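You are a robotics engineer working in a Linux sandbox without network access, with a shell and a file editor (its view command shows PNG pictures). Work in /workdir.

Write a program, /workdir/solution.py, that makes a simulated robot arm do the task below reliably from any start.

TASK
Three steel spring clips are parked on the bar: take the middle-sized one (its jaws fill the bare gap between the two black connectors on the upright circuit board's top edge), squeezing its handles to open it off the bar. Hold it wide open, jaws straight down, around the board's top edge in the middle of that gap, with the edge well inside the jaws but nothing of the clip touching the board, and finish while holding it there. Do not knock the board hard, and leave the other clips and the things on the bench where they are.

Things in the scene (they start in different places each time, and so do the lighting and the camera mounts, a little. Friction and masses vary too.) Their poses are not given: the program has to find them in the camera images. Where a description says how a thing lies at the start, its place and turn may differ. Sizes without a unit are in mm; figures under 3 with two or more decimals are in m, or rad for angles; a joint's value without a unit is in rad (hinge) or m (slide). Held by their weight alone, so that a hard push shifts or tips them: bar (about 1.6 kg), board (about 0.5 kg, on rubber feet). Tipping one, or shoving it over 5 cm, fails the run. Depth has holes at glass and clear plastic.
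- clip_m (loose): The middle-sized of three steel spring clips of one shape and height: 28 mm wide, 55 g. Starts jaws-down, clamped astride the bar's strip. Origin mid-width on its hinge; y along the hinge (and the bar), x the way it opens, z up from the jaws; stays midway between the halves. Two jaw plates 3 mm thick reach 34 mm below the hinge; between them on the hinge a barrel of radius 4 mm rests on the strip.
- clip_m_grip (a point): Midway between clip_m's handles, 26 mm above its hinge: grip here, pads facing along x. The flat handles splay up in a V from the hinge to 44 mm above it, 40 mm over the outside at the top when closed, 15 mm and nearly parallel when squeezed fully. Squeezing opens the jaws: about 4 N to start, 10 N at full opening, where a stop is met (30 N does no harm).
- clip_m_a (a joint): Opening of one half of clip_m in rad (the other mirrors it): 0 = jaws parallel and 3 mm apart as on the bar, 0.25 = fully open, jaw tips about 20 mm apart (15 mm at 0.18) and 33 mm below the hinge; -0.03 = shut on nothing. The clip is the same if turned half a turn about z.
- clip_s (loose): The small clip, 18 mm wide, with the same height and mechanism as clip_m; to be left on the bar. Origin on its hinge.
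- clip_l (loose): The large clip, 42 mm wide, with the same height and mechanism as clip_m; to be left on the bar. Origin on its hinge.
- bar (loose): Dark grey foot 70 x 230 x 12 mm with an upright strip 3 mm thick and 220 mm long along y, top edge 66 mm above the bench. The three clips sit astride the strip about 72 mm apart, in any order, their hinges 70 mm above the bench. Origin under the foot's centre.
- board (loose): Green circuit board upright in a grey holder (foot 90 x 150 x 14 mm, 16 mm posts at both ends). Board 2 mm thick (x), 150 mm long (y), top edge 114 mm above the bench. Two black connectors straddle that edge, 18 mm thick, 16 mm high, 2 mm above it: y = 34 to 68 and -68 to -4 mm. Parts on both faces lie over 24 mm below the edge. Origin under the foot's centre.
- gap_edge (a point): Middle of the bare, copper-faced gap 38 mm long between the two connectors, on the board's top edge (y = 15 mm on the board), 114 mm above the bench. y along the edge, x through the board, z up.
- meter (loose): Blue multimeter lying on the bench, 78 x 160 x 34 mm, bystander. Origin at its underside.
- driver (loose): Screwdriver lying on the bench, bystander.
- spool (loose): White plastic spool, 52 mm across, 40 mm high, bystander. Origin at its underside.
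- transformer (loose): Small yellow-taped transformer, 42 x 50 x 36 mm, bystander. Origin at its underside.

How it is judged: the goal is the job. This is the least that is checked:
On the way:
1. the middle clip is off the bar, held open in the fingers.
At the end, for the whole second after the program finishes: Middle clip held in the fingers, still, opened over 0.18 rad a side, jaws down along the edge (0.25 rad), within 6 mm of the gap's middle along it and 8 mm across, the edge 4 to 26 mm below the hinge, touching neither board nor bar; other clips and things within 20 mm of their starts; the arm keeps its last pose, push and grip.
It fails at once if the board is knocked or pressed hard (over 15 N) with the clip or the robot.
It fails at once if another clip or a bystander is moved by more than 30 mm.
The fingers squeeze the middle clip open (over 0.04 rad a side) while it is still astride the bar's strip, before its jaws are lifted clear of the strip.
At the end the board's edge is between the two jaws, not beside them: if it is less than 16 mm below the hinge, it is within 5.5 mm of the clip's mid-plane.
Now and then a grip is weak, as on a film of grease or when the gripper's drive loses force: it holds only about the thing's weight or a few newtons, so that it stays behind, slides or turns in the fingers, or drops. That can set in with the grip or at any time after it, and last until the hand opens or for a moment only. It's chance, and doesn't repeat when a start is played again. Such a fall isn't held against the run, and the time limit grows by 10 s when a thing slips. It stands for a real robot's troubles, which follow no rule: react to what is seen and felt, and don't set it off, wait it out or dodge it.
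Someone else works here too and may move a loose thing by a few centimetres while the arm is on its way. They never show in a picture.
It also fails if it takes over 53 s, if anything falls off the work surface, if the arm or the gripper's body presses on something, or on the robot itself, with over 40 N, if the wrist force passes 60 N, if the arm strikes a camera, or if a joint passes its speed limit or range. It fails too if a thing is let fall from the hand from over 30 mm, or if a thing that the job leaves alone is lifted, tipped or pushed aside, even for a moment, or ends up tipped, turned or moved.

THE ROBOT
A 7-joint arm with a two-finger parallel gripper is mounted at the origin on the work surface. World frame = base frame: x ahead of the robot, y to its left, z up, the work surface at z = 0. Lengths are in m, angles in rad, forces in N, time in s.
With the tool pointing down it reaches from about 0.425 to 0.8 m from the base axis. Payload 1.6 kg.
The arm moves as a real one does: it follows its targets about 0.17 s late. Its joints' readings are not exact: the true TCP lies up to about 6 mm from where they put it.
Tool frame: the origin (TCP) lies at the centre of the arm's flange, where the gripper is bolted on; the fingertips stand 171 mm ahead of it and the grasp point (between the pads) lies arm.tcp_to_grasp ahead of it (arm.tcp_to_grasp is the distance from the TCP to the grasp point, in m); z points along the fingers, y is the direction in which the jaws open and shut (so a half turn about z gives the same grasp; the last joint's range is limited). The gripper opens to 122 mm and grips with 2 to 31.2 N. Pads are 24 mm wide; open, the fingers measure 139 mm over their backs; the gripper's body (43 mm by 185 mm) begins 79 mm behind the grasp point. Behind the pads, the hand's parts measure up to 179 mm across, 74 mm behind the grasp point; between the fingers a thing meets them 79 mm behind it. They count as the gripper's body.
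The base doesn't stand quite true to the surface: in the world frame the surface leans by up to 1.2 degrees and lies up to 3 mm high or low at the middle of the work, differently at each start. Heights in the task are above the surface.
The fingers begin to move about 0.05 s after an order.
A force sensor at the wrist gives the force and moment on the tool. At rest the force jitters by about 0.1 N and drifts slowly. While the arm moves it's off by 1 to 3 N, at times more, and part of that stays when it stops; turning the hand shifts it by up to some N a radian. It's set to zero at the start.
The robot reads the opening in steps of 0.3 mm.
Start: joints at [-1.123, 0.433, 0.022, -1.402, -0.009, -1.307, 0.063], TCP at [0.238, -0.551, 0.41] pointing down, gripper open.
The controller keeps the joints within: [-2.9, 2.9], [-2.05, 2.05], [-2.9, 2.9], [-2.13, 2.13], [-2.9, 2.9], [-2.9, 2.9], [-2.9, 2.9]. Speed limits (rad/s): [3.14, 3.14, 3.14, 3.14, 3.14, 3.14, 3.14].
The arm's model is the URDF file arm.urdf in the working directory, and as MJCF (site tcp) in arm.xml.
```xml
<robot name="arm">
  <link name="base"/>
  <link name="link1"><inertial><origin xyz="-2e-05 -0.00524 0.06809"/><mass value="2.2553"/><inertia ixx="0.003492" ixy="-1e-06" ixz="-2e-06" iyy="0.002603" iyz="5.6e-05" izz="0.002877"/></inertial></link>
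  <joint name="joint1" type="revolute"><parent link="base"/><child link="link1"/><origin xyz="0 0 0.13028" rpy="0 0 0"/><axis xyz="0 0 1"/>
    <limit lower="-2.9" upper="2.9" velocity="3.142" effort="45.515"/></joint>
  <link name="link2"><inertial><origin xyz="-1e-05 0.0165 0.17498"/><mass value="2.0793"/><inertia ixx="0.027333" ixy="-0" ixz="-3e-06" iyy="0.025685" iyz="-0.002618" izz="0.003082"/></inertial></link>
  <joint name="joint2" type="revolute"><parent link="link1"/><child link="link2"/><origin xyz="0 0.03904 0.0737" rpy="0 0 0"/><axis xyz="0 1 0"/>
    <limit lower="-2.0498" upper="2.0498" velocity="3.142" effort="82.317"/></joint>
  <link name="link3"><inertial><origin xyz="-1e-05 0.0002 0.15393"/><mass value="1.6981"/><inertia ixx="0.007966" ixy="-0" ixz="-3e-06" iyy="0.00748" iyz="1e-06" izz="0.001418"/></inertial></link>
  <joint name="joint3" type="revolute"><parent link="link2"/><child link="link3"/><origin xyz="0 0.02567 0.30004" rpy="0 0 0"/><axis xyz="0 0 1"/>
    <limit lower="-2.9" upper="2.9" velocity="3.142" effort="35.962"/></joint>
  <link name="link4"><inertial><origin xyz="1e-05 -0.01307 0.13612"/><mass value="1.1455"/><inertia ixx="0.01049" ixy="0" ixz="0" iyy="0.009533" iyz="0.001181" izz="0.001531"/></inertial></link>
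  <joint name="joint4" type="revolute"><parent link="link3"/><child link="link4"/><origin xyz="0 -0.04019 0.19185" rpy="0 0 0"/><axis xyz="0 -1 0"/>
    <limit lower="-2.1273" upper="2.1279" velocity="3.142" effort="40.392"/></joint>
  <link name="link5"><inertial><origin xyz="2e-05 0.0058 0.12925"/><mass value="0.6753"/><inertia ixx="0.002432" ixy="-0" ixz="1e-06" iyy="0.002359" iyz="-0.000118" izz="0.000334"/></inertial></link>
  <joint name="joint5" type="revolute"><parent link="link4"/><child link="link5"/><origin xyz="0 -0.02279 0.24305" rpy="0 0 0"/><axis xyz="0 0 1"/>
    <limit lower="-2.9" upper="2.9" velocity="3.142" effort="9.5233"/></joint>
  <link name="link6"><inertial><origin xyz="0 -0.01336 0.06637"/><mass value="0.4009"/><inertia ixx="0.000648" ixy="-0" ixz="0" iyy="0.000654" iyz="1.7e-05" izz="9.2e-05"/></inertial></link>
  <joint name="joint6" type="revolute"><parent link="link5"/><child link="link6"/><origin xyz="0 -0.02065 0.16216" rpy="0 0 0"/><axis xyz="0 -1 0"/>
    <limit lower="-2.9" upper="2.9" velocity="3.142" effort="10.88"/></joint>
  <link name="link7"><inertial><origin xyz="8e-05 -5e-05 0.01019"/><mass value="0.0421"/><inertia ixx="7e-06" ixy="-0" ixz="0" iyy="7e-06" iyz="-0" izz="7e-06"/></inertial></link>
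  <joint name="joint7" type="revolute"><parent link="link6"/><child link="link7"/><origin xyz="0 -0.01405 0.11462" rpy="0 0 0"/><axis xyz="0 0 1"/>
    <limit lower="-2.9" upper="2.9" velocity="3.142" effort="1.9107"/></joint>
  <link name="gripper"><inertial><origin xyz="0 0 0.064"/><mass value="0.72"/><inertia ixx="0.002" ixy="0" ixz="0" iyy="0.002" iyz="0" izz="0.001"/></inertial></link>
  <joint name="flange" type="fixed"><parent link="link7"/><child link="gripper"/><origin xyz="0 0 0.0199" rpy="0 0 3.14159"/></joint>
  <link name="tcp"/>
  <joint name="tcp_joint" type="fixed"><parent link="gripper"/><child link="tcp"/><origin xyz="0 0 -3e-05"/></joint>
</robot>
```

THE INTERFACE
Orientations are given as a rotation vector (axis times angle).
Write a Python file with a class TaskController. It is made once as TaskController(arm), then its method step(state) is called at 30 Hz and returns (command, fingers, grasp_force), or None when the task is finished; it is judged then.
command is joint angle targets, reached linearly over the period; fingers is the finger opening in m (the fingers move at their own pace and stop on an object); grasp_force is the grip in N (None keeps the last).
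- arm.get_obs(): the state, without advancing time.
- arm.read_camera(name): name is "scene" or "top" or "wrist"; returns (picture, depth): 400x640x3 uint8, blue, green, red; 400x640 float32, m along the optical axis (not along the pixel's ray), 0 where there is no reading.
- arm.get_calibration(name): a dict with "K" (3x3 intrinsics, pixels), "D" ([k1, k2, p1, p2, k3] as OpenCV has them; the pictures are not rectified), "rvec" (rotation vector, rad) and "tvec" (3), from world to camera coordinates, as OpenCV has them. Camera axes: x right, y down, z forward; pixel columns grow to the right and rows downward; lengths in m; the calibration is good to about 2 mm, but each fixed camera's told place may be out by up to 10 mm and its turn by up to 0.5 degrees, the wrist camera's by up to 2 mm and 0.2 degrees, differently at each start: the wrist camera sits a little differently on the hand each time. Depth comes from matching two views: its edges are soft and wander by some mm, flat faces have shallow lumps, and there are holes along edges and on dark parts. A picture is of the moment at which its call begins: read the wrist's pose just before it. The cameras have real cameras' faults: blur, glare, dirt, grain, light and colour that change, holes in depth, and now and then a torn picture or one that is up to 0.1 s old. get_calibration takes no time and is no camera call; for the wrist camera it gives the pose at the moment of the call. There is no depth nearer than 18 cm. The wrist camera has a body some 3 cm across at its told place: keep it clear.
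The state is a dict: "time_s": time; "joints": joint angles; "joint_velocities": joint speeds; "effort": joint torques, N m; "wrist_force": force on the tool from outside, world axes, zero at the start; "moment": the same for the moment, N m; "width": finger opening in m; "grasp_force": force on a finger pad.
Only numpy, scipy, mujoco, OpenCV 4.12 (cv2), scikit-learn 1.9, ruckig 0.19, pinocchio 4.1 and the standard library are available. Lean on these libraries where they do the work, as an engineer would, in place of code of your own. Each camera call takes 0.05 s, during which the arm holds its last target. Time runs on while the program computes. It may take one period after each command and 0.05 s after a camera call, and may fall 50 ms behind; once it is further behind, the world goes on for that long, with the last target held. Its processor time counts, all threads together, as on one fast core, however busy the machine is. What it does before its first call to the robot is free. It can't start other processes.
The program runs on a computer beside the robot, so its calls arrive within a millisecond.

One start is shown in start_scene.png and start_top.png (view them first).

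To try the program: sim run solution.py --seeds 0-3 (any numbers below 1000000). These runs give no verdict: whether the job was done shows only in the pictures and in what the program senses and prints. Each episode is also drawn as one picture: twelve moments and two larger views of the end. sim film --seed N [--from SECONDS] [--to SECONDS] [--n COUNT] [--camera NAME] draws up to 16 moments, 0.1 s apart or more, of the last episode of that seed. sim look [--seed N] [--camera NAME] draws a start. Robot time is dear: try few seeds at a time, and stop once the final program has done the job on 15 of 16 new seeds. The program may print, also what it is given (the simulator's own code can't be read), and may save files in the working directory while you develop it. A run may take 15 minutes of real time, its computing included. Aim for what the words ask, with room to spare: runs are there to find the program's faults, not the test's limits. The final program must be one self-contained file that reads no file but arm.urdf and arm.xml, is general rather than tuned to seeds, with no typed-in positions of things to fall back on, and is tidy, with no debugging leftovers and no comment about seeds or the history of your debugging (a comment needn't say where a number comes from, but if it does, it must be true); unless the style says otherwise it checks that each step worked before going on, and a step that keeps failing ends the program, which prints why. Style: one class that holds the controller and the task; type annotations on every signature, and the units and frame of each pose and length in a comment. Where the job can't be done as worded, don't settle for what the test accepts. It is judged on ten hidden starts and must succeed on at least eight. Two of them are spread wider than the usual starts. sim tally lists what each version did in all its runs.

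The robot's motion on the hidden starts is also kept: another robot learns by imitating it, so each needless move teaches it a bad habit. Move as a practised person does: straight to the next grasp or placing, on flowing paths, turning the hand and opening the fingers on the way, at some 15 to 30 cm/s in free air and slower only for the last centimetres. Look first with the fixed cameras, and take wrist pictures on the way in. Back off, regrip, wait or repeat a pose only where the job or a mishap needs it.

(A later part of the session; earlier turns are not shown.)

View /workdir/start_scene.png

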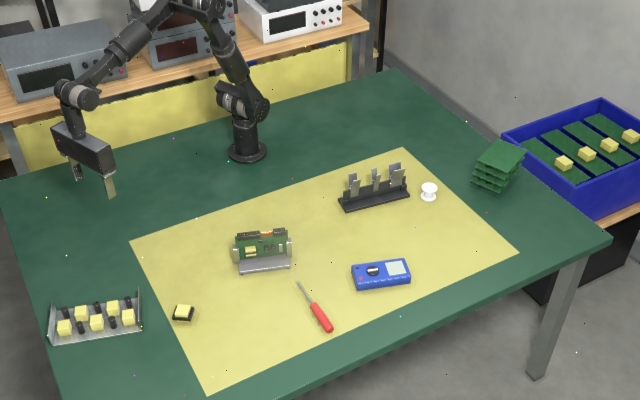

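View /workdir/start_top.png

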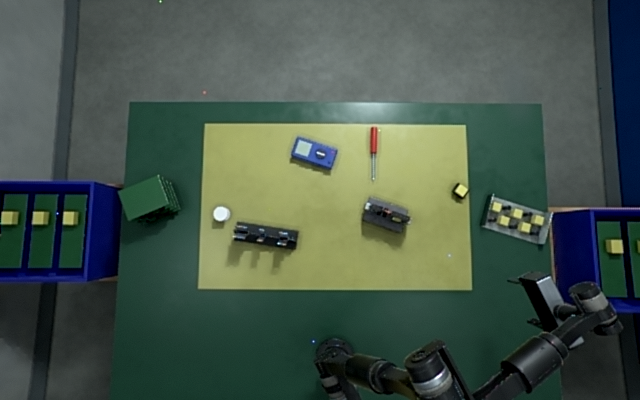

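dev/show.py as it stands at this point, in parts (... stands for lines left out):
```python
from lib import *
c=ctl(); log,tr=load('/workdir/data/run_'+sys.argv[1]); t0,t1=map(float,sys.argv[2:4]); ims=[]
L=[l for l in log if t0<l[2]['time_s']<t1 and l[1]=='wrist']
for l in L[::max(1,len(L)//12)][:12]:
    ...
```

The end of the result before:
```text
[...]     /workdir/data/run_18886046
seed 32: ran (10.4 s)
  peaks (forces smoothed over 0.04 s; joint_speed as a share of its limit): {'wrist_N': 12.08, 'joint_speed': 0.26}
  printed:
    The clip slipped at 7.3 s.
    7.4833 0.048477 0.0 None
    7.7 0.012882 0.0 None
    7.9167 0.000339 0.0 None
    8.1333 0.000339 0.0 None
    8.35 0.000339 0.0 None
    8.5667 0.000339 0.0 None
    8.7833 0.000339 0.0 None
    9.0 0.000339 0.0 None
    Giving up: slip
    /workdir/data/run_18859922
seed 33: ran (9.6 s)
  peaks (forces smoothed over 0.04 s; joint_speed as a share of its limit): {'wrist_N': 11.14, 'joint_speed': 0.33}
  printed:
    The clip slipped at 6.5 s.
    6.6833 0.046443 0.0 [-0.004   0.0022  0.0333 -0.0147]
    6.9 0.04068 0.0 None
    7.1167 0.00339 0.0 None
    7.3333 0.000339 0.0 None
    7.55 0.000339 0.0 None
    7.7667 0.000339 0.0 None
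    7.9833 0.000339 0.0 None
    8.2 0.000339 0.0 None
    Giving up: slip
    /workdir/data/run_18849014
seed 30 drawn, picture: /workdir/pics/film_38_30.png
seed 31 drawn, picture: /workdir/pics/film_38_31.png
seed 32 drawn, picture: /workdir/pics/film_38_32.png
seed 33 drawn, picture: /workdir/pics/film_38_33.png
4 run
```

```bash
cd /workdir; sim tally | tail -3; python3 - <<'E'
import cv2,numpy as np
ims=[cv2.imread(f'pics/film_38_{s}.png')[675:] for s in (30,31,32,33)]
ims=[np.hstack([i[:,:600],cv2.resize(i[120:345,750:1050],None,fx=2,fy=2)]) for i in ims]
cv2.imwrite('data/a.png',np.vstack(ims))
E
```

View /workdir/data/a.png

```text
version 7, rec.py: 12 runs, on seeds 11-22; peak wrist force 14 N, highest fall 0 mm, largest shift of a thing to be left alone 2 mm
version 8, rec.py: 4 runs, on seeds 30-33; peak wrist force 12 N, highest fall 138 mm, largest shift of a thing to be left alone 3 mm
The program as it stands hasn't run.
```

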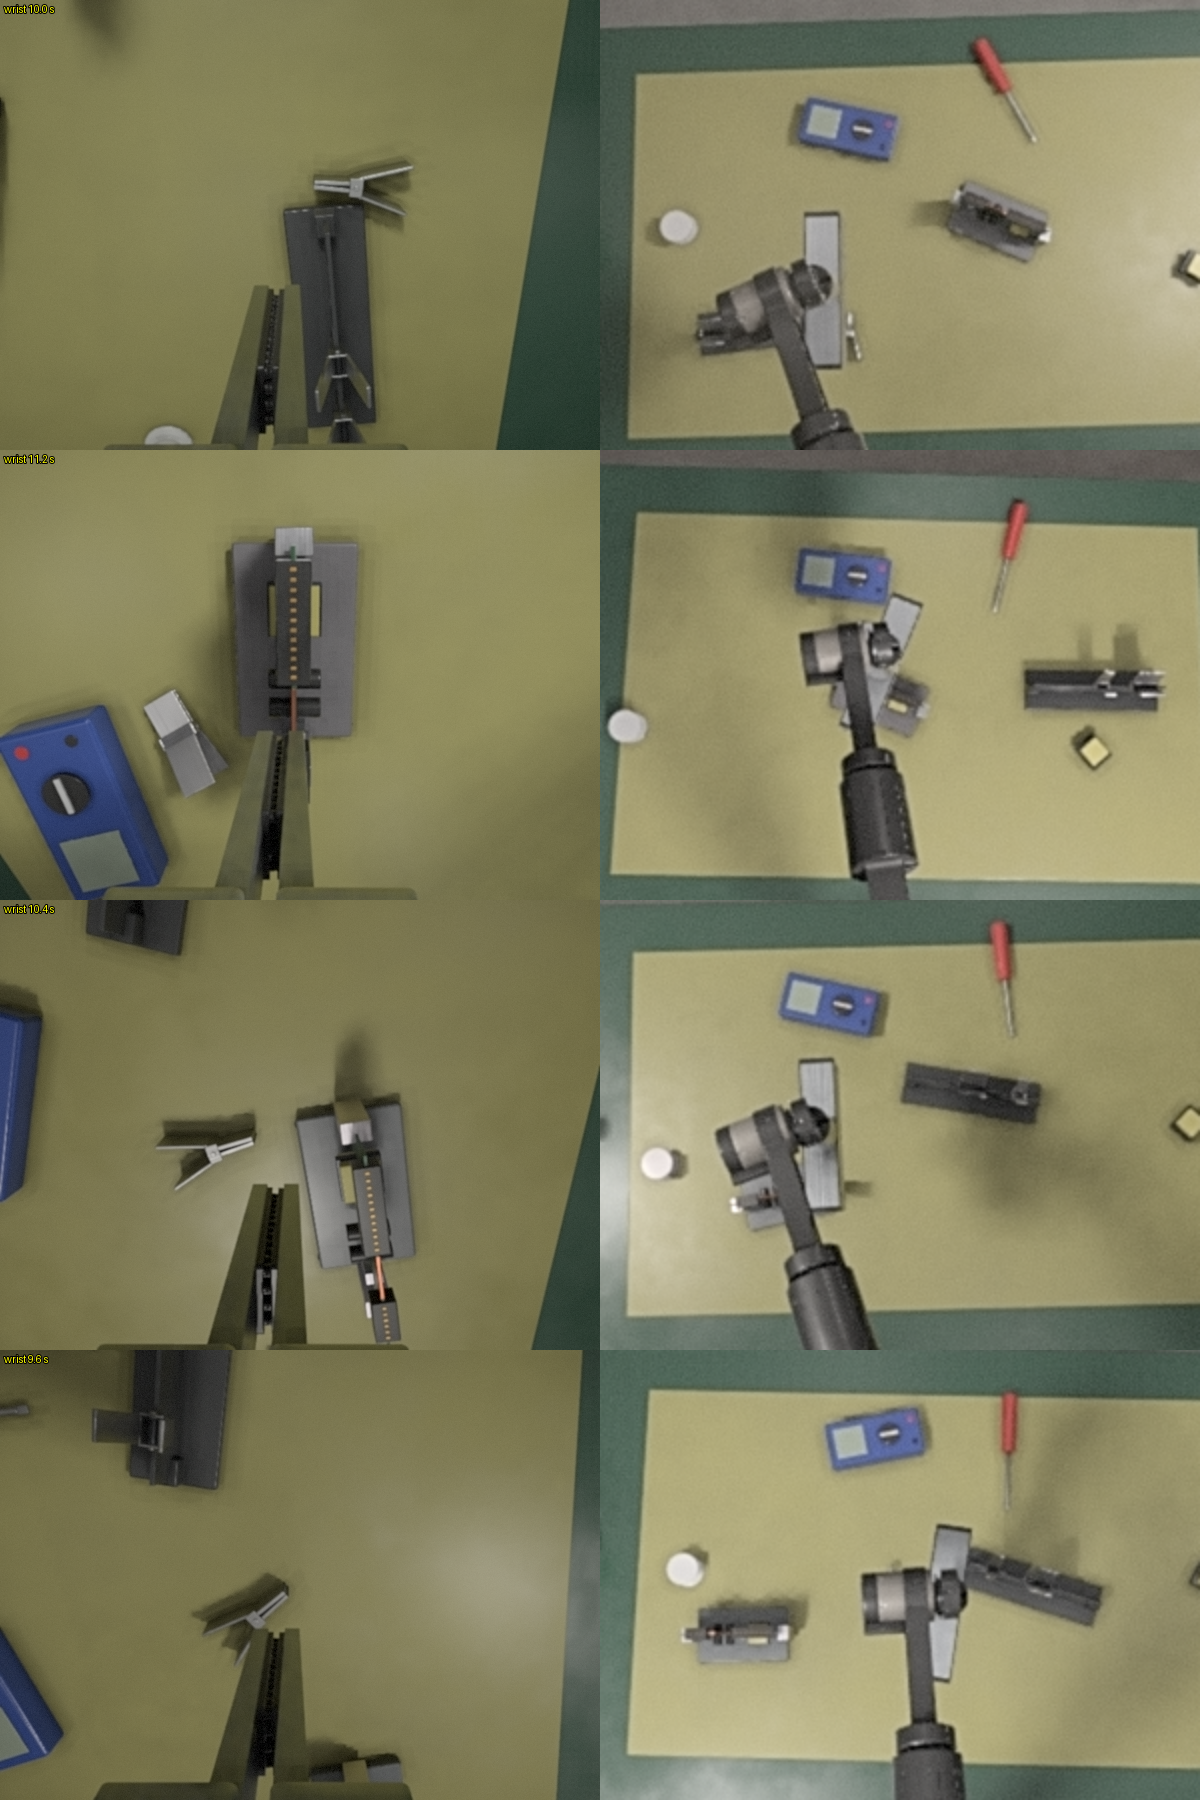

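```bash
cd /workdir; cp solution.py dev/sol_v2.py; python3 - <<'E'
s=open('solution.py').read()
def cut(a,b): return s[s.index(a):s.index(b)]
def sub(a,b,new):
    global s
    i,j=s.index(a),s.index(b); assert i<j; s=s[:i]+new+s[j:]
def rep(a,b):
    global s
    assert a in s,a; s=s.replace(a,b)

sub('    def run(','    def line_up(','''    def run(self) -> Steps:
        self.joints = np.array(self.state["joints"])
        self.pose = self.aim = self.pose_of(self.forward(self.joints))
        slots = self.survey()
        for slot in slots + slots[:1]:
            if (yield from self.take_clip(slot, HINGE_HEIGHT)):
                break
        else:
            raise RuntimeError("cannot find the middle clip on the bar and squeeze it open")
        camera_error = (self.clip - slot)[:2]  # the top camera's, and so much the same at the board
        if np.linalg.norm(camera_error) < 0.025:
            self.gap = self.gap + [*camera_error, 0]
        for _ in range(4):
            if (yield from self.straddle_edge()):
                print(f"Holding the clip open around the edge at {self.now():.1f} s.")
                return
            print(f"The grip gave way at {self.now():.1f} s.")
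            yield from self.recover()
        raise RuntimeError("the grip keeps giving way")

    def take_clip(self, spot: Array, hinge: float) -> Steps:
        """Come down over the upright clip near a spot, its hinge at that height, and squeeze it open.

        True if it is then wide open in the fingers.
        """
        self.clip, self.hinge, self.fingers = spot, hinge, LOOKING_WIDTH
        for _ in range(3):
            goal = self.pose_over(self.clip, hinge + GRIP_ABOVE_HINGE)
            if not (yield from self.line_up(goal, CLIP_GATE, 0.6, self.sight_clip)):
                return False
            self.fingers = READY_WIDTH
            if (yield from self.go_in(CLIP_GATE, SINK, 0.007, self.sight_clip)):
                return (yield from self.squeeze())
        return False

    def squeeze(self) -> Steps:
        """Close on the handles, rising with their tips, and regrip if need be; True once the clip is wide open."""
        for _ in range(3):
            self.stroke(SQUEEZE_RISE * self.up(), RISE)
            deadline = self.now() + 1.4
            while self.now() < deadline:
                self.fingers = max(self.fingers - FINGER_SPEED * PERIOD, 0.0)
                yield
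                if self.squeezed() and self.state["grasp_force"] > GRIP_FORCE / 2:
                    self.fingers, self.held = 0.0, np.array([0, 0, GRIP_ABOVE_HINGE + HANDLE_RISE, 0])
                    return True
            empty = self.state["width"] < SQUEEZED_WIDTH[0]
            yield from self.release(SQUEEZE_RISE)
            if empty:
                break
        return False

    def release(self, sink: float) -> Steps:
        """Let go of the clip gently, sinking by `sink` as its handles spread."""
        self.stroke(-sink * self.up(), RISE)
        self.fingers = self.state["width"]
        while self.fingers < READY_WIDTH:
            self.fingers += FINGER_SPEED * PERIOD
            yield
        yield from self.until(self.now() + 0.2)

    def squeezed(self) -> bool:
        """Whether the finger opening is that of a wide open clip."""
        return SQUEEZED_WIDTH[0] < self.state["width"] < SQUEEZED_WIDTH[1]

    def slipped(self) -> bool:
        """Whether the fingers should be holding the clip wide open and are not."""
        return self.fingers == 0 and not self.squeezed()

    def straddle_edge(self) -> Steps:
        """Carry the open clip to the gap and lower it around the edge; False if the grip gives way."""
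        for _ in range(5):
            if ((yield from self.line_up(self.pose_at_gap(), GAP_GATE, 0.25, self.sight_gap))
                    and (yield from self.go_in(GAP_GATE, CREEP, 0.0035, self.sight_gap))
                    and (yield from self.confirm())):
                return True
            if self.slipped():
                return False
        raise RuntimeError("cannot get the clip around the board's edge")

''')
sub('    def go_in(','    def sight_clip(','''    def go_in(self, gate: float, limits: tuple, tolerance: float, sight: Callable) -> Steps:
        """Go straight down by `gate`; stop and return False on a touch or if off the goal by `tolerance`."""
        rest, doubts = np.array(self.state["wrist_force"]), 0
        end = self.stroke(-gate * self.up(), limits) + 0.1
        while self.now() < end:
            found = yield from sight(True)
            moved = 0.0 if found is None else np.linalg.norm(self.offset(found[:3]) * [1, 1, 0.7])
            doubts = doubts + 1 if moved > tolerance else 0
            astray = self.offset(self.grasp_point())
            touched = np.linalg.norm(self.state["wrist_force"] - rest) > TOUCH_FORCE
            #D print(f"{self.now():.2f} in", None if found is None else self.offset(found[:3]) * 1000, astray * 1000)
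            if (touched or doubts > 1 or moved > 3 * tolerance or self.slipped()
                    or np.hypot(*astray[:2]) > tolerance + max(astray[2] - 0.02, 0)):
                #E print("back out", self.now(), doubts, moved, touched, astray)
                self.stop_sinking()
                return False
        return True

    def confirm(self) -> Steps:
        """Whether the hand comes to rest with the clip seen, twice running, in its place around the edge."""
        deadline, good = self.now() + 1.5, 0
        while good < 2 and self.now() < deadline and not self.slipped():
            found = yield from self.sight_gap(True)
            still = np.abs(self.state["joint_velocities"]).max() < 0.02
            placed = found is not None and np.linalg.norm(found[:3] - self.grasp_point()) < 0.003
            good = good + 1 if still and placed else 0
            #E print(f"{self.now():.2f} end", None if found is None else (found[:3] - self.grasp_point()) * 1000, still, self.held)
        return good == 2 and not self.slipped()

''')
rep('''        spot = self.find_clip(view, self.clip) if view else None
        if spot is None:
            return None
        self.clip, self.bench = spot, view.bench
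        return self.pose_over(spot, HINGE_HEIGHT + GRIP_ABOVE_HINGE, self.aim[3])''','''        found = self.find_clip(view, self.clip, self.hinge) if view else None
        if found is None:
            return None
        self.clip, self.bench = found[0], view.bench
        return self.pose_over(self.clip, self.hinge + GRIP_ABOVE_HINGE, self.aim[3])''')
rep('''        edge = (self.clip_frame(self.held) @''','''        excess = self.held[3] - np.clip(self.held[3], -0.12, 0.12)  # lean the hand against a large turn in the pads
        pose[4:] -= self.turn(pose).apply([0, excess, 0])[:2]
        edge = (self.clip_frame(self.held) @''')
sub('    # ---------------------------------------------------------------- motion','    def forward(','''    # ---------------------------------------------------------------- mishaps

    def recover(self) -> Steps:
        """Get the clip wide open in the fingers again after the grip gave way."""
        yield from self.until(self.brake() + 0.25)
        if self.state["width"] > SQUEEZED_WIDTH[1] and not self.astride():
            hanging = self.clip_frame(self.held * [1, 1, 1, 0] - [0, 0, HANDLE_RISE, 0])
            yield from self.stand_clip(hanging, 0.04)
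        if self.squeezed():
            return
        if self.state["width"] > SQUEEZED_WIDTH[1]:
            yield from self.release(0.0)
            if (yield from self.squeeze()):
                return
        for _ in range(3):
            if (yield from self.fetch_clip()):
                return
        raise RuntimeError("cannot pick the clip up again")

    def astride(self) -> bool:
        """Whether the held clip's jaws are still around what it was taken from, or the board's edge."""
        tips = np.linalg.solve(self.bench, self.forward(self.state["joints"]) @ [0, 0, self.held[2] + JAW_LENGTH, 1])[:3]
        return any(np.all(np.abs(self.local(tips, spot)[:2]) < 0.01) and tips[2] < top
                   for spot, top in ((self.clip, self.hinge - 0.006), (self.gap, EDGE_HEIGHT - 0.002)))

    def fetch_clip(self) -> Steps:
        """Look for the lost clip, stand it up if it has fallen over, and take it; True if that worked."""
        self.fingers = LOOKING_WIDTH
        here = np.array([*self.aim[:2], self.aim[3]])
        for along, across in ((0, 0), (-0.12, 0.05), (0.1, -0.05), (-0.25, 0)):
            view = yield from self.view_from(self.shifted(here, along, across))
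            if view is None:
                continue
            for hinge in np.arange(JAW_LENGTH, 0.15, 0.007):
                upright = self.find_clip(view, here, hinge)
                if upright:
                    return (yield from self.take_clip(*upright))
            fallen = self.find_fallen(view)
            if fallen is not None:
                view = yield from self.view_from(self.shifted(np.array([*fallen[:2, 3], here[2]]), -0.05))
                fallen = self.find_fallen(view) if view else None
            if fallen is not None:
                spot = yield from self.set_upright(view, fallen)
                return spot is not None and (yield from self.take_clip(spot, JAW_LENGTH))
        raise RuntimeError("the clip is lost, or lies where it cannot be made out")

    def view_from(self, spot: Array) -> Steps:
        """A wrist view from rest at cruising height over a spot, or None if that is out of reach."""
        pose = self.pose_over(spot, CRUISE_HEIGHT, self.aim[3])
        if not self.reachable([pose]):
            return None
        self.travel(pose)
        yield from self.settle()
        return (yield from self.wrist_view())

    def set_upright(self, view: SimpleNamespace, fallen: Array) -> Steps:
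        """Pick up a clip lying at `fallen` (clip to bench) with the hand leaning, and stand it on its jaws.

        Returns the spot where it then stands, or None if it got away.
        """
        points = view.points[::3, ::3][view.points[::3, ::3, 2] > 0.008]
        others = points[self.clip_distance((points - fallen[:3, 3]) @ fallen[:3, :3], 0.0) > 0.008]
        others = others[cKDTree(others).query(others, 8)[0][:, -1] < 0.008]  # without the stray points along edges
        self.clutter = np.vstack([self.clutter[np.linalg.norm(self.clutter[:, :2] - fallen[:2, 3], axis=1) > 0.1], others])
        grip = (fallen @ [0, 0, -0.035, 1])[:2]
        jaws = np.arctan2(fallen[1, 2], fallen[0, 2])
        for lean, side in itertools.product((0.7, 0.5, 0.9, 0.35), (1, -1)):
            tool = view.bench @ self.frame(np.array([*grip, jaws + (side < 0) * np.pi]), 0.023) @ POINT_DOWN
            tool = tool @ self.clip_frame(np.array([0, 0, 0, side * lean]))
            pose = self.pose_of(tool)
            if self.clearance(tool, READY_WIDTH) > 0.005 and self.reachable([pose + 0.2 * self.up(), pose]):
                break
        else:
            raise RuntimeError("there is no room for the hand where the clip has fallen")
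        #E print("fallen", fallen[:3].round(3).tolist(), lean, side, self.now())
        self.fingers = READY_WIDTH
        self.travel(pose + 0.05 * self.up())
        yield from self.settle(-0.3)
        if (yield from self.sink(0.05, SINK, TOUCH_FORCE)):
            return None
        self.fingers = 0.0
        yield from self.until(self.now() + 0.6)
        spot = yield from self.stand_clip(np.linalg.inv(tool) @ view.bench @ fallen, self.state["width"])
        yield from self.release(HANDLE_RISE if self.squeezed() else 0.0)
        return spot

    def stand_clip(self, clip: Array, width: float) -> Steps:
        """Stand the clip, held at `clip` (clip to tool) with the fingers `width` apart, on a free spot of the bench.

        Returns that spot, or None if the clip leaves the fingers, or a weak grip comes back, on the way.
        """
        def changed() -> bool:
            return self.state["width"] < SQUEEZED_WIDTH[0] or (width > SQUEEZED_WIDTH[1] and self.squeezed())

        places = self.aim[:2] + np.mgrid[-0.3:0.31:0.03, -0.3:0.31:0.03].reshape(2, -1).T
        places = places[(cKDTree(self.clutter[:, :2]).query(places)[0] > 0.075) & (np.abs(np.hypot(*places.T) - 0.58) < 0.12)]
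        places = places[np.argsort(np.linalg.norm(places - self.aim[:2], axis=1))]
        heading = self.turn(self.aim).apply(clip[:3, 0] if abs(clip[1, 0]) > 0.7 else np.cross([0, 1, 0], clip[:3, 2]))
        hinge = np.cross(self.turn(self.aim).apply([0, 1, 0]), [0, 0, -1])
        for place, turn in itertools.product(places[:40], (0, 0.5, -0.5, 1, -1, 1.6, -1.6, 2.3, -2.3, 3.1)):
            spot = np.array([*place, self.aim[3] + np.arctan2(-clip[1, 0], clip[1, 1]) + turn])
            tool = self.bench @ self.frame(spot, JAW_LENGTH) @ POINT_DOWN @ np.linalg.inv(clip)
            pose = self.pose_of(tool)
            if self.clearance(tool, READY_WIDTH) > 0.025 and self.reachable(
                    [self.aim + (CRUISE_HEIGHT - self.aim[2]) * self.up(), pose + 0.17 * self.up(), pose]):
                break
        else:
            raise RuntimeError("there is no free place to stand the clip")
        #E print("stand", spot, turn, pose, self.now())
        self.travel(pose + 0.012 * self.up())
        while self.strokes and not changed():
            yield
        if changed():
            yield from self.until(self.brake() + 0.25)
            return None
        yield from self.sink(0.022, FEEL, 2.0)
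        return spot

    def sink(self, depth: float, limits: tuple, force: float) -> Steps:
        """Go straight down by `depth`; stop early and return True if something pushes up with `force`."""
        rest = self.state["wrist_force"][2]
        end = self.stroke(-depth * self.up(), limits) + 0.2
        while self.now() < end:
            yield
            if self.state["wrist_force"][2] - rest > force:
                #E print("touch", self.now(), self.offset(self.grasp_point()))
                self.stop_sinking()
                return True
        return False

    def clearance(self, tool: Array, width: float) -> float:
        """The least distance from the hand at `tool` (tool to world), fingers `width` apart, to the things."""
        reach = width / 2 + 0.005
        parts = np.array(HAND_BOXES + [(0, side * reach, -0.034, 0.012, 0.005, 0.046) for side in (-1, 1)])
        to_bench = np.linalg.inv(self.bench) @ tool
        near = self.clutter[np.linalg.norm(self.clutter[:, :2] - to_bench[:2, 3], axis=1) < 0.35]
        columns = np.vstack([near * [1, 1, share] for share in (1, 0.7, 0.4)] + [[0, 0, 0]])
        points = (columns - to_bench[:3, 3]) @ to_bench[:3, :3]
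        return min(np.max(np.abs(points - part[:3]) - part[3:], axis=1).min() for part in parts)

    def reachable(self, poses: list[Array]) -> bool:
        """Whether the arm can pass through these poses from here, without a jump or a sharply bent wrist."""
        joints = self.joints
        for start, end in zip([self.aim] + poses, poses):
            for pose in np.linspace(start, end, int(self.length(end - start) / 0.02) + 2)[1:]:
                before, joints = joints, self.inverse(pose, joints)
                if (np.abs(joints - before).max() > 0.3 or not 0.25 < abs(joints[5]) < 2.1 or np.abs(joints).max() > 2.85
                        or np.linalg.norm(self.forward(joints)[:3, 3] - pose[:3]) > 0.002):
                    return False
        return True

    # ---------------------------------------------------------------- motion

    def now(self) -> float:
        return self.arm.get_obs()["time_s"]

    def until(self, time: float) -> Steps:
        while self.now() < time:
            yield

    def settle(self, margin: float = 0.3) -> Steps:
        """Go on until `margin` seconds after the last stroke ends."""
        yield from self.until(max(start + course.duration for start, course, _ in self.strokes) + margin)

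    def grasp_point(self) -> Array:
        """Where the grasp point is measured to be, in the world."""
        return self.forward(self.state["joints"])[:3, 3]

''')
rep('''        heading = self.turn(self.aim).apply(clip[:3, 0] if abs(clip[1, 0]) > 0.7 else np.cross([0, 1, 0], clip[:3, 2]))
        hinge = np.cross(self.turn(self.aim).apply([0, 1, 0]), [0, 0, -1])
''','')
rep('''        """The pose of a tool-to-world transform."""
        yaw = np.arctan2(tool[1, 0], tool[0, 0])
        return np.array([*tool[:3, 3], yaw, tool[1, 2], -tool[0, 2]])''','''        """The pose of a tool-to-world transform, its yaw within half a turn of the bearing from the base."""
        lean = np.array([tool[1, 2], -tool[0, 2], 0]) / np.sinc(np.arccos(min(-tool[2, 2], 1)) / np.pi)
        heading = Rotation.from_rotvec(-lean).apply(tool[:3, 0])
        bearing = np.arctan2(tool[1, 3], tool[0, 3])
        yaw = bearing + (np.arctan2(heading[1], heading[0]) - bearing + np.pi) % (2 * np.pi) - np.pi
        return np.array([*tool[:3, 3], yaw, *lean[:2]])''')
sub('    def halt(','    # ---------------------------------------------------------------- seeing','''    def brake(self) -> float:
        """Replace all strokes by one that comes evenly to rest; return when it ends."""
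        start = self.now()
        here = self.planned(start)
        velocity = (self.planned(start + 0.01) - here) / 0.01
        seconds = max(self.length(velocity) / 0.7, PERIOD)
        motion, course = ruckig.InputParameter(1), ruckig.Trajectory(1)
        motion.control_interface = ruckig.ControlInterface.Velocity
        motion.current_position, motion.current_velocity = [0.0], [2 / seconds]
        motion.max_acceleration, motion.max_jerk = [2 / seconds ** 2], [np.inf]
        ruckig.Ruckig(1).calculate(motion, course)
        self.strokes, self.aim = [(start, course, velocity * seconds / 2)], here + velocity * seconds / 2
        return start + seconds

    def stop_sinking(self) -> None:
        """Drop all strokes and hold the height the hand is at, so that its lag takes it no further down."""
        self.strokes, self.aim = [], self.pose + max(self.grasp_point()[2] - self.pose[2], 0) * self.up()

    def travel(self, goal: Array) -> float:
        """Go to a pose, over the top of the things if it is far; return when the level part ends."""
        height = self.offset(goal[:3])[2]
        level = goal - self.aim - height * self.up()
        far = self.length(level) > 0.05
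        rise = max(CRUISE_HEIGHT - self.aim[2] if far else height, 0)
        risen = self.stroke(rise * self.up(), RISE)
        arrival = self.stroke(level, TRAVEL if far else ADJUST, risen - (0.7 if far else 0.3))
        fall = (height - rise) * self.up()
        # Down among the things only once the hand is over its goal.
        self.stroke(fall, SINK, arrival + max(0.45 - self.profile(fall, SINK).duration, -1.4 + 8 * max(0.135 - goal[2], 0)))
        return arrival

    def inverse(self, pose: Array, joints: Array) -> Array:
        """The joint angles near `joints` for a pose, by damped least squares; the third joint stays as it is."""
        turn, jacobian = self.turn(pose), np.zeros((6, 7))
        for _ in range(3):
            tool = self.forward(joints)
            mujoco.mj_comPos(self.model, self.data)
            mujoco.mj_jac(self.model, self.data, jacobian[:3], jacobian[3:], tool[:3, 3].copy(),
                          self.model.site_bodyid[0])
            jacobian[:, 2] = 0
            error = np.r_[pose[:3] - tool[:3, 3], (turn * Rotation.from_matrix(tool[:3, :3].T)).as_rotvec()]
            change = jacobian.T @ np.linalg.solve(jacobian @ jacobian.T + 1e-4 * np.eye(6), error)
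            joints = np.clip(joints + change, *(self.model.jnt_range + [0.02, -0.02]).T)
        return joints

''')
rep('''        self.command(self.planned(self.now() + PERIOD + self.lead))
        self.lead = 0.0
''','''        self.pose = self.planned(self.now() + PERIOD + self.lead)
        self.joints, self.lead = self.inverse(self.pose, self.joints), 0.0
''')
rep('''        self.slots: list[Array] = []  # spots of the clips, the likeliest middle one first
        self.clip = np.zeros(3)  # spot of the middle clip on the bar
''','''        self.clutter = np.zeros((0, 3))  # bench points on the things
        self.clip = np.zeros(3)  # spot where the middle clip is parked
        self.hinge = HINGE_HEIGHT  # height of its hinge there, m
''')
sub('    def survey(','    def find_things(','''    def survey(self) -> list[Array]:
        """Find the things roughly with the fixed cameras; return the clips' spots, the likeliest middle one first."""
        for _ in range(5):
            top, scene = self.look("top"), self.look("scene")
            slots = self.find_things(top, scene) if top and scene else None
            if slots:
                return slots
        raise RuntimeError("the fixed cameras do not show the bar and the board")

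''')
rep('''scene: SimpleNamespace) -> bool:
''','''scene: SimpleNamespace) -> Optional[list[Array]]:
        """Note the bench, the gap and the clutter from a pair of fixed views; return the clips' spots or None."""
''')
rep('''< 0.06:
            return False''','''< 0.06:
            return None''')
rep('''        self.slots = [self.shifted(bar, at) for at in (middle, small, large)]
''','')
rep('''        #F print(shares, self.slots[0], self.gap)
        return True''','''        raised = (cv2.medianBlur(np.nan_to_num(heights), 5) > 0.009) & (heights < 0.14)
        self.clutter = top.points[::2, ::2][raised[::2, ::2]]
        #F print(shares, self.gap)
        return [self.shifted(bar, at) for at in (middle, small, large)]''')
rep('''    def find_held(''','''    def clip_distance(self, points: Array, opening: float) -> Array:
        """Signed distance from clip-frame points to the middle clip's surface, each half open by `opening` rad."""
        return np.maximum(self.clip_section(points[:, 1], points[:, 2], opening), np.abs(points[:, 0]) - CLIP_WIDTH / 2)

    def find_fallen(self, view: SimpleNamespace) -> Optional[Array]:
        """The clip-to-bench transform of the clip lying on the bench in a wrist view, or None."""
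        points = view.points[view.points[..., 2] > 0.017]
        if not len(points):
            return None
        cells = ((points[:, :2] - points[:, :2].min(axis=0)) / 0.003).astype(int)
        counts = np.zeros(cells.max(axis=0) + 1, int)
        np.add.at(counts, tuple(cells.T), 1)
        lumps, number = ndimage.label(ndimage.binary_dilation(counts > 2))
        lumps = lumps[tuple(cells.T)]
        # The two ways it comes to rest, jaws along +x: on one end, and on a handle and a jaw tip.
        on_end = np.array([[0, 0, 1, 0], [0, -1, 0, 0], [1, 0, 0, CLIP_WIDTH / 2], [0, 0, 0, 1]])
        cos, sin = np.cos(0.22), np.sin(0.22)
        on_side = np.array([[0, sin, cos, 0], [1, 0, 0, 0], [0, cos, -sin, 0.011], [0, 0, 0, 1]])
        best = (0.75, None)
        for lump in (points[lumps == label] for label in range(1, number + 1)):
            if len(lump) < 150 or not 0.024 < np.percentile(lump[:, 2], 97) < 0.045:
                continue
            centre = lump[:, :2].mean(axis=0)
            if not 0.015 < np.percentile(np.linalg.norm(lump[:, :2] - centre, axis=1), 97) < 0.055:
                continue
            lump = lump[::len(lump) // 300 + 1]
            for rest, ahead in ((on_end, 0.01), (on_side, 0.024)):
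                def distances(spot: Array) -> Array:
                    frame = self.frame(spot) @ rest
                    return self.clip_distance((lump - frame[:3, 3]) @ frame[:3, :3], -0.03)

                starts = [self.shifted(np.array([*centre, yaw]), ahead) for yaw in np.arange(0, 2 * np.pi, 0.15)]
                start = min(starts, key=lambda spot: np.abs(distances(spot)).mean())
                spot = start + least_squares(lambda move: distances(start + move), np.zeros(3), loss="soft_l1",
                                             f_scale=0.001, x_scale=[0.001, 0.001, 0.03], max_nfev=25).x
                share = np.mean(np.abs(distances(spot)) < 0.002)
                #E print("lump", centre, len(lump), ahead, round(share, 2))
                if share > best[0]:
                    best = (share, self.frame(spot) @ rest)
        return best[1]

    def find_held(''')
# find_clip at any hinge height
rep('''    def find_clip(self, view: SimpleNamespace, guess: Array) -> Optional[Array]:
        """The spot of the middle clip on the bar in a wrist view, searched for around a guess."""
        heights = view.points[..., 2]
        handles = view.points[(heights > 0.082) & (heights < 0.109)]''','''    def find_clip(self, view: SimpleNamespace, guess: Array, hinge: float) -> Optional[tuple[Array, float]]:
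        """The spot and hinge height of the middle clip, upright, in a wrist view, searched for near those guessed."""
        heights = view.points[..., 2] - hinge
        handles = view.points[(heights > 0.012) & (heights < 0.039)] - [0, 0, hinge]''')
rep("across, turn, _ = np.linalg","across, turn, wider = np.linalg")
rep("self.see_through(view, line, centre + side * (width / 2 + 0.004))","self.see_through(view, self.shifted(line, centre + side * (width / 2 + 0.004)), hinge)")
rep("return self.shifted(line, middle[0]) if len(middle) == 1 else None","return (self.shifted(line, middle[0]), hinge - wider / HANDLE_SLOPE) if len(middle) == 1 else None")
s=s[:s.index('    @staticmethod\n    def splay(')]+'''    @staticmethod
    def splay(height: Array) -> Array:
        """Distance from a parked clip's mid-plane to its handle's inner face, at a height over the hinge."""
        return 0.0047 + HANDLE_SLOPE * height

    def see_through(self, view: SimpleNamespace, spot: Array, hinge: float) -> bool:
        """Whether the camera sees past the place where the handles of a clip with that hinge height would be."""
        heights = np.tile(np.linspace(0.020, 0.043, 12), 2)
        across = np.repeat([-1, 1], 12) * (self.splay(heights) + 0.002)
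        pixels = np.c_[np.zeros(24), across, heights, np.ones(24)] @ (view.projection @ self.frame(spot, hinge)).T
        depths = ndimage.map_coordinates(view.depth, (pixels[:, 1::-1] / pixels[:, 2:]).T, order=0, cval=np.nan)
        return np.sum(depths > pixels[:, 2] + 0.008) >= 3
'''
rep("from pathlib import Path\n","import itertools\nfrom pathlib import Path\n")
rep("from scipy.spatial.transform","from scipy.spatial import cKDTree\nfrom scipy.spatial.transform")
rep("GRIP_ABOVE_HINGE = 0.026\n","JAW_LENGTH = 0.034\nGRIP_ABOVE_HINGE = 0.026\nHANDLE_SLOPE = 0.28  # outward per unit of height, on a parked clip\n")
rep("GRIP_FORCE = 28.0","SQUEEZE_RISE = HANDLE_RISE + 0.003  # the arm loses about 3 mm when it reverses\nFINGER_SPEED = 0.09  # m/s\nGRIP_FORCE = 28.0")
rep("ADJUST = (0.10, 0.2, 0.2, 0.4)\n",'''ADJUST = (0.10, 0.2, 0.2, 0.4)
FEEL = (0.012, 0.1, 0.1, 0.8)

POINT_DOWN = np.diag([1.0, -1.0, -1.0, 1.0])
# The gripper's body, the camera and the wrist in the tool frame, as centre and half sizes, m.
HAND_BOXES = [(0, 0, -0.115, 0.022, 0.093, 0.045), (0.06, 0.01, -0.14, 0.042, 0.025, 0.022), (0, 0, -0.25, 0.05, 0.05, 0.09)]
''')
rep("small rotation vector","rotation vector")
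open('solution.py','w').write(s)
E
cat > dev/v12.py <<'E'
from lib import *
src=open('solution.py').read().replace('#E ','')
ns={'__file__':'/workdir/solution.py'}; exec(compile(src,'s','exec'),ns); c=ns['TaskController'](types.SimpleNamespace(tcp_to_grasp=.1597,get_obs=lambda:{'time_s':1.0})); ims=[]
for n in sys.argv[1].split(','):
    log,tr=load('/workdir/data/run_'+n); c.find_things(*[c.digest(l[2]['joints'],*l[3:]) for l in log[:2]]); print('==',n,len(c.clutter))
    l=log[-3]; v=c.digest(l[2]['joints'],*l[3:]); t=time.process_time(); f=c.find_fallen(v); print(f,time.process_time()-t)
    print([c.find_clip(v,np.array([*v.tool[:2,3],tr[-1][2][3]]),h) for h in np.arange(.034,.15,.007)],time.process_time()-t)
    im=np.zeros((400,400,3),np.uint8)
    for p in c.clutter: cv2.circle(im,(int(200-p[1]*300),int(380-p[0]*300)),1,(255,255,255))
    ims.append(np.hstack([hmap(v),im]))
cv2.imwrite('data/a.png',grid(ims,2))
c.aim=np.zeros(6); c.stroke(np.array([1.,0,0,0,0,0]),ns['TRAVEL']); c.arm.get_obs=lambda:{'time_s':2.5}; print(c.planned(2.5)); e=c.brake(); print(e,[c.planned(t)[0].round(4) for t in np.arange(2.5,3.1,.05)])
E
python3 dev/v12.py 18848600,18886046,18859922,18849014
```

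View /workdir/data/a.png

```text
== 18848600 1653
lump [0.3963 0.128 ] 249 0.01 0.98
lump [0.3963 0.128 ] 249 0.024 0.22
[[ 0.     -0.0886  0.9961  0.4   ]
 [ 0.     -0.9961 -0.0886  0.1293]
 [ 1.      0.      0.      0.014 ]
 [ 0.      0.      0.      1.    ]] 0.13011304599999995
[None, None, None, None, None, None, None, None, None, None, None, None, None, None, None, None, None] 0.3729315350000002
== 18886046 1635
None 0.01065911400000008
[None, None, (array([ 0.5211,  0.0261, -2.0684]), np.float64(0.047915006449425625)), (array([ 0.5209,  0.0291, -1.8447]), np.float64(0.05605229915003798)), None, None, None, None, (array([ 0.5229,  0.0101, -1.73  ]), np.float64(0.09173694975360802)), None, None, None, None, None, None, None, None] 0.26827533899999967
== 18859922 1673
lump [0.5624 0.186 ] 243 0.01 0.95
lump [0.5624 0.186 ] 243 0.024 0.28
[[ 0.     -0.3713 -0.9285  0.5601]
 [ 0.      0.9285 -0.3713  0.187 ]
 [ 1.      0.      0.      0.014 ]
 [ 0.      0.      0.      1.    ]] 0.11364669000000038
[None, None, None, None, None, None, None, None, None, None, None, None, None, None, None, None, None] 0.36823767200000024
== 18849014 1623
lump [0.445  0.2282] 172 0.01 0.63
lump [0.445  0.2282] 172 0.024 0.42
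lump [0.5098 0.0541] 229 0.01 0.96
lump [0.5098 0.0541] 229 0.024 0.46
[[ 0.     -0.6001 -0.7999  0.513 ]
 [ 0.      0.7999 -0.6001  0.0599]
 [ 1.      0.      0.      0.014 ]
 [ 0.      0.      0.      1.    ]] 0.16154375099999996
[None, None, None, None, None, None, None, None, None, None, None, None, None, None, None, None, None] 0.3828634710000003
[0.2638 0.     0.     0.     0.     0.    ]
2.899999999999988 [np.float64(0.2638), np.float64(0.2769), np.float64(0.2883), np.float64(0.2979), np.float64(0.3058), np.float64(0.3119), np.float64(0.3163), np.float64(0.3189), np.float64(0.3198), np.float64(0.3198), np.float64(0.3198), np.float64(0.3198), np.float64(0.3198)]
```

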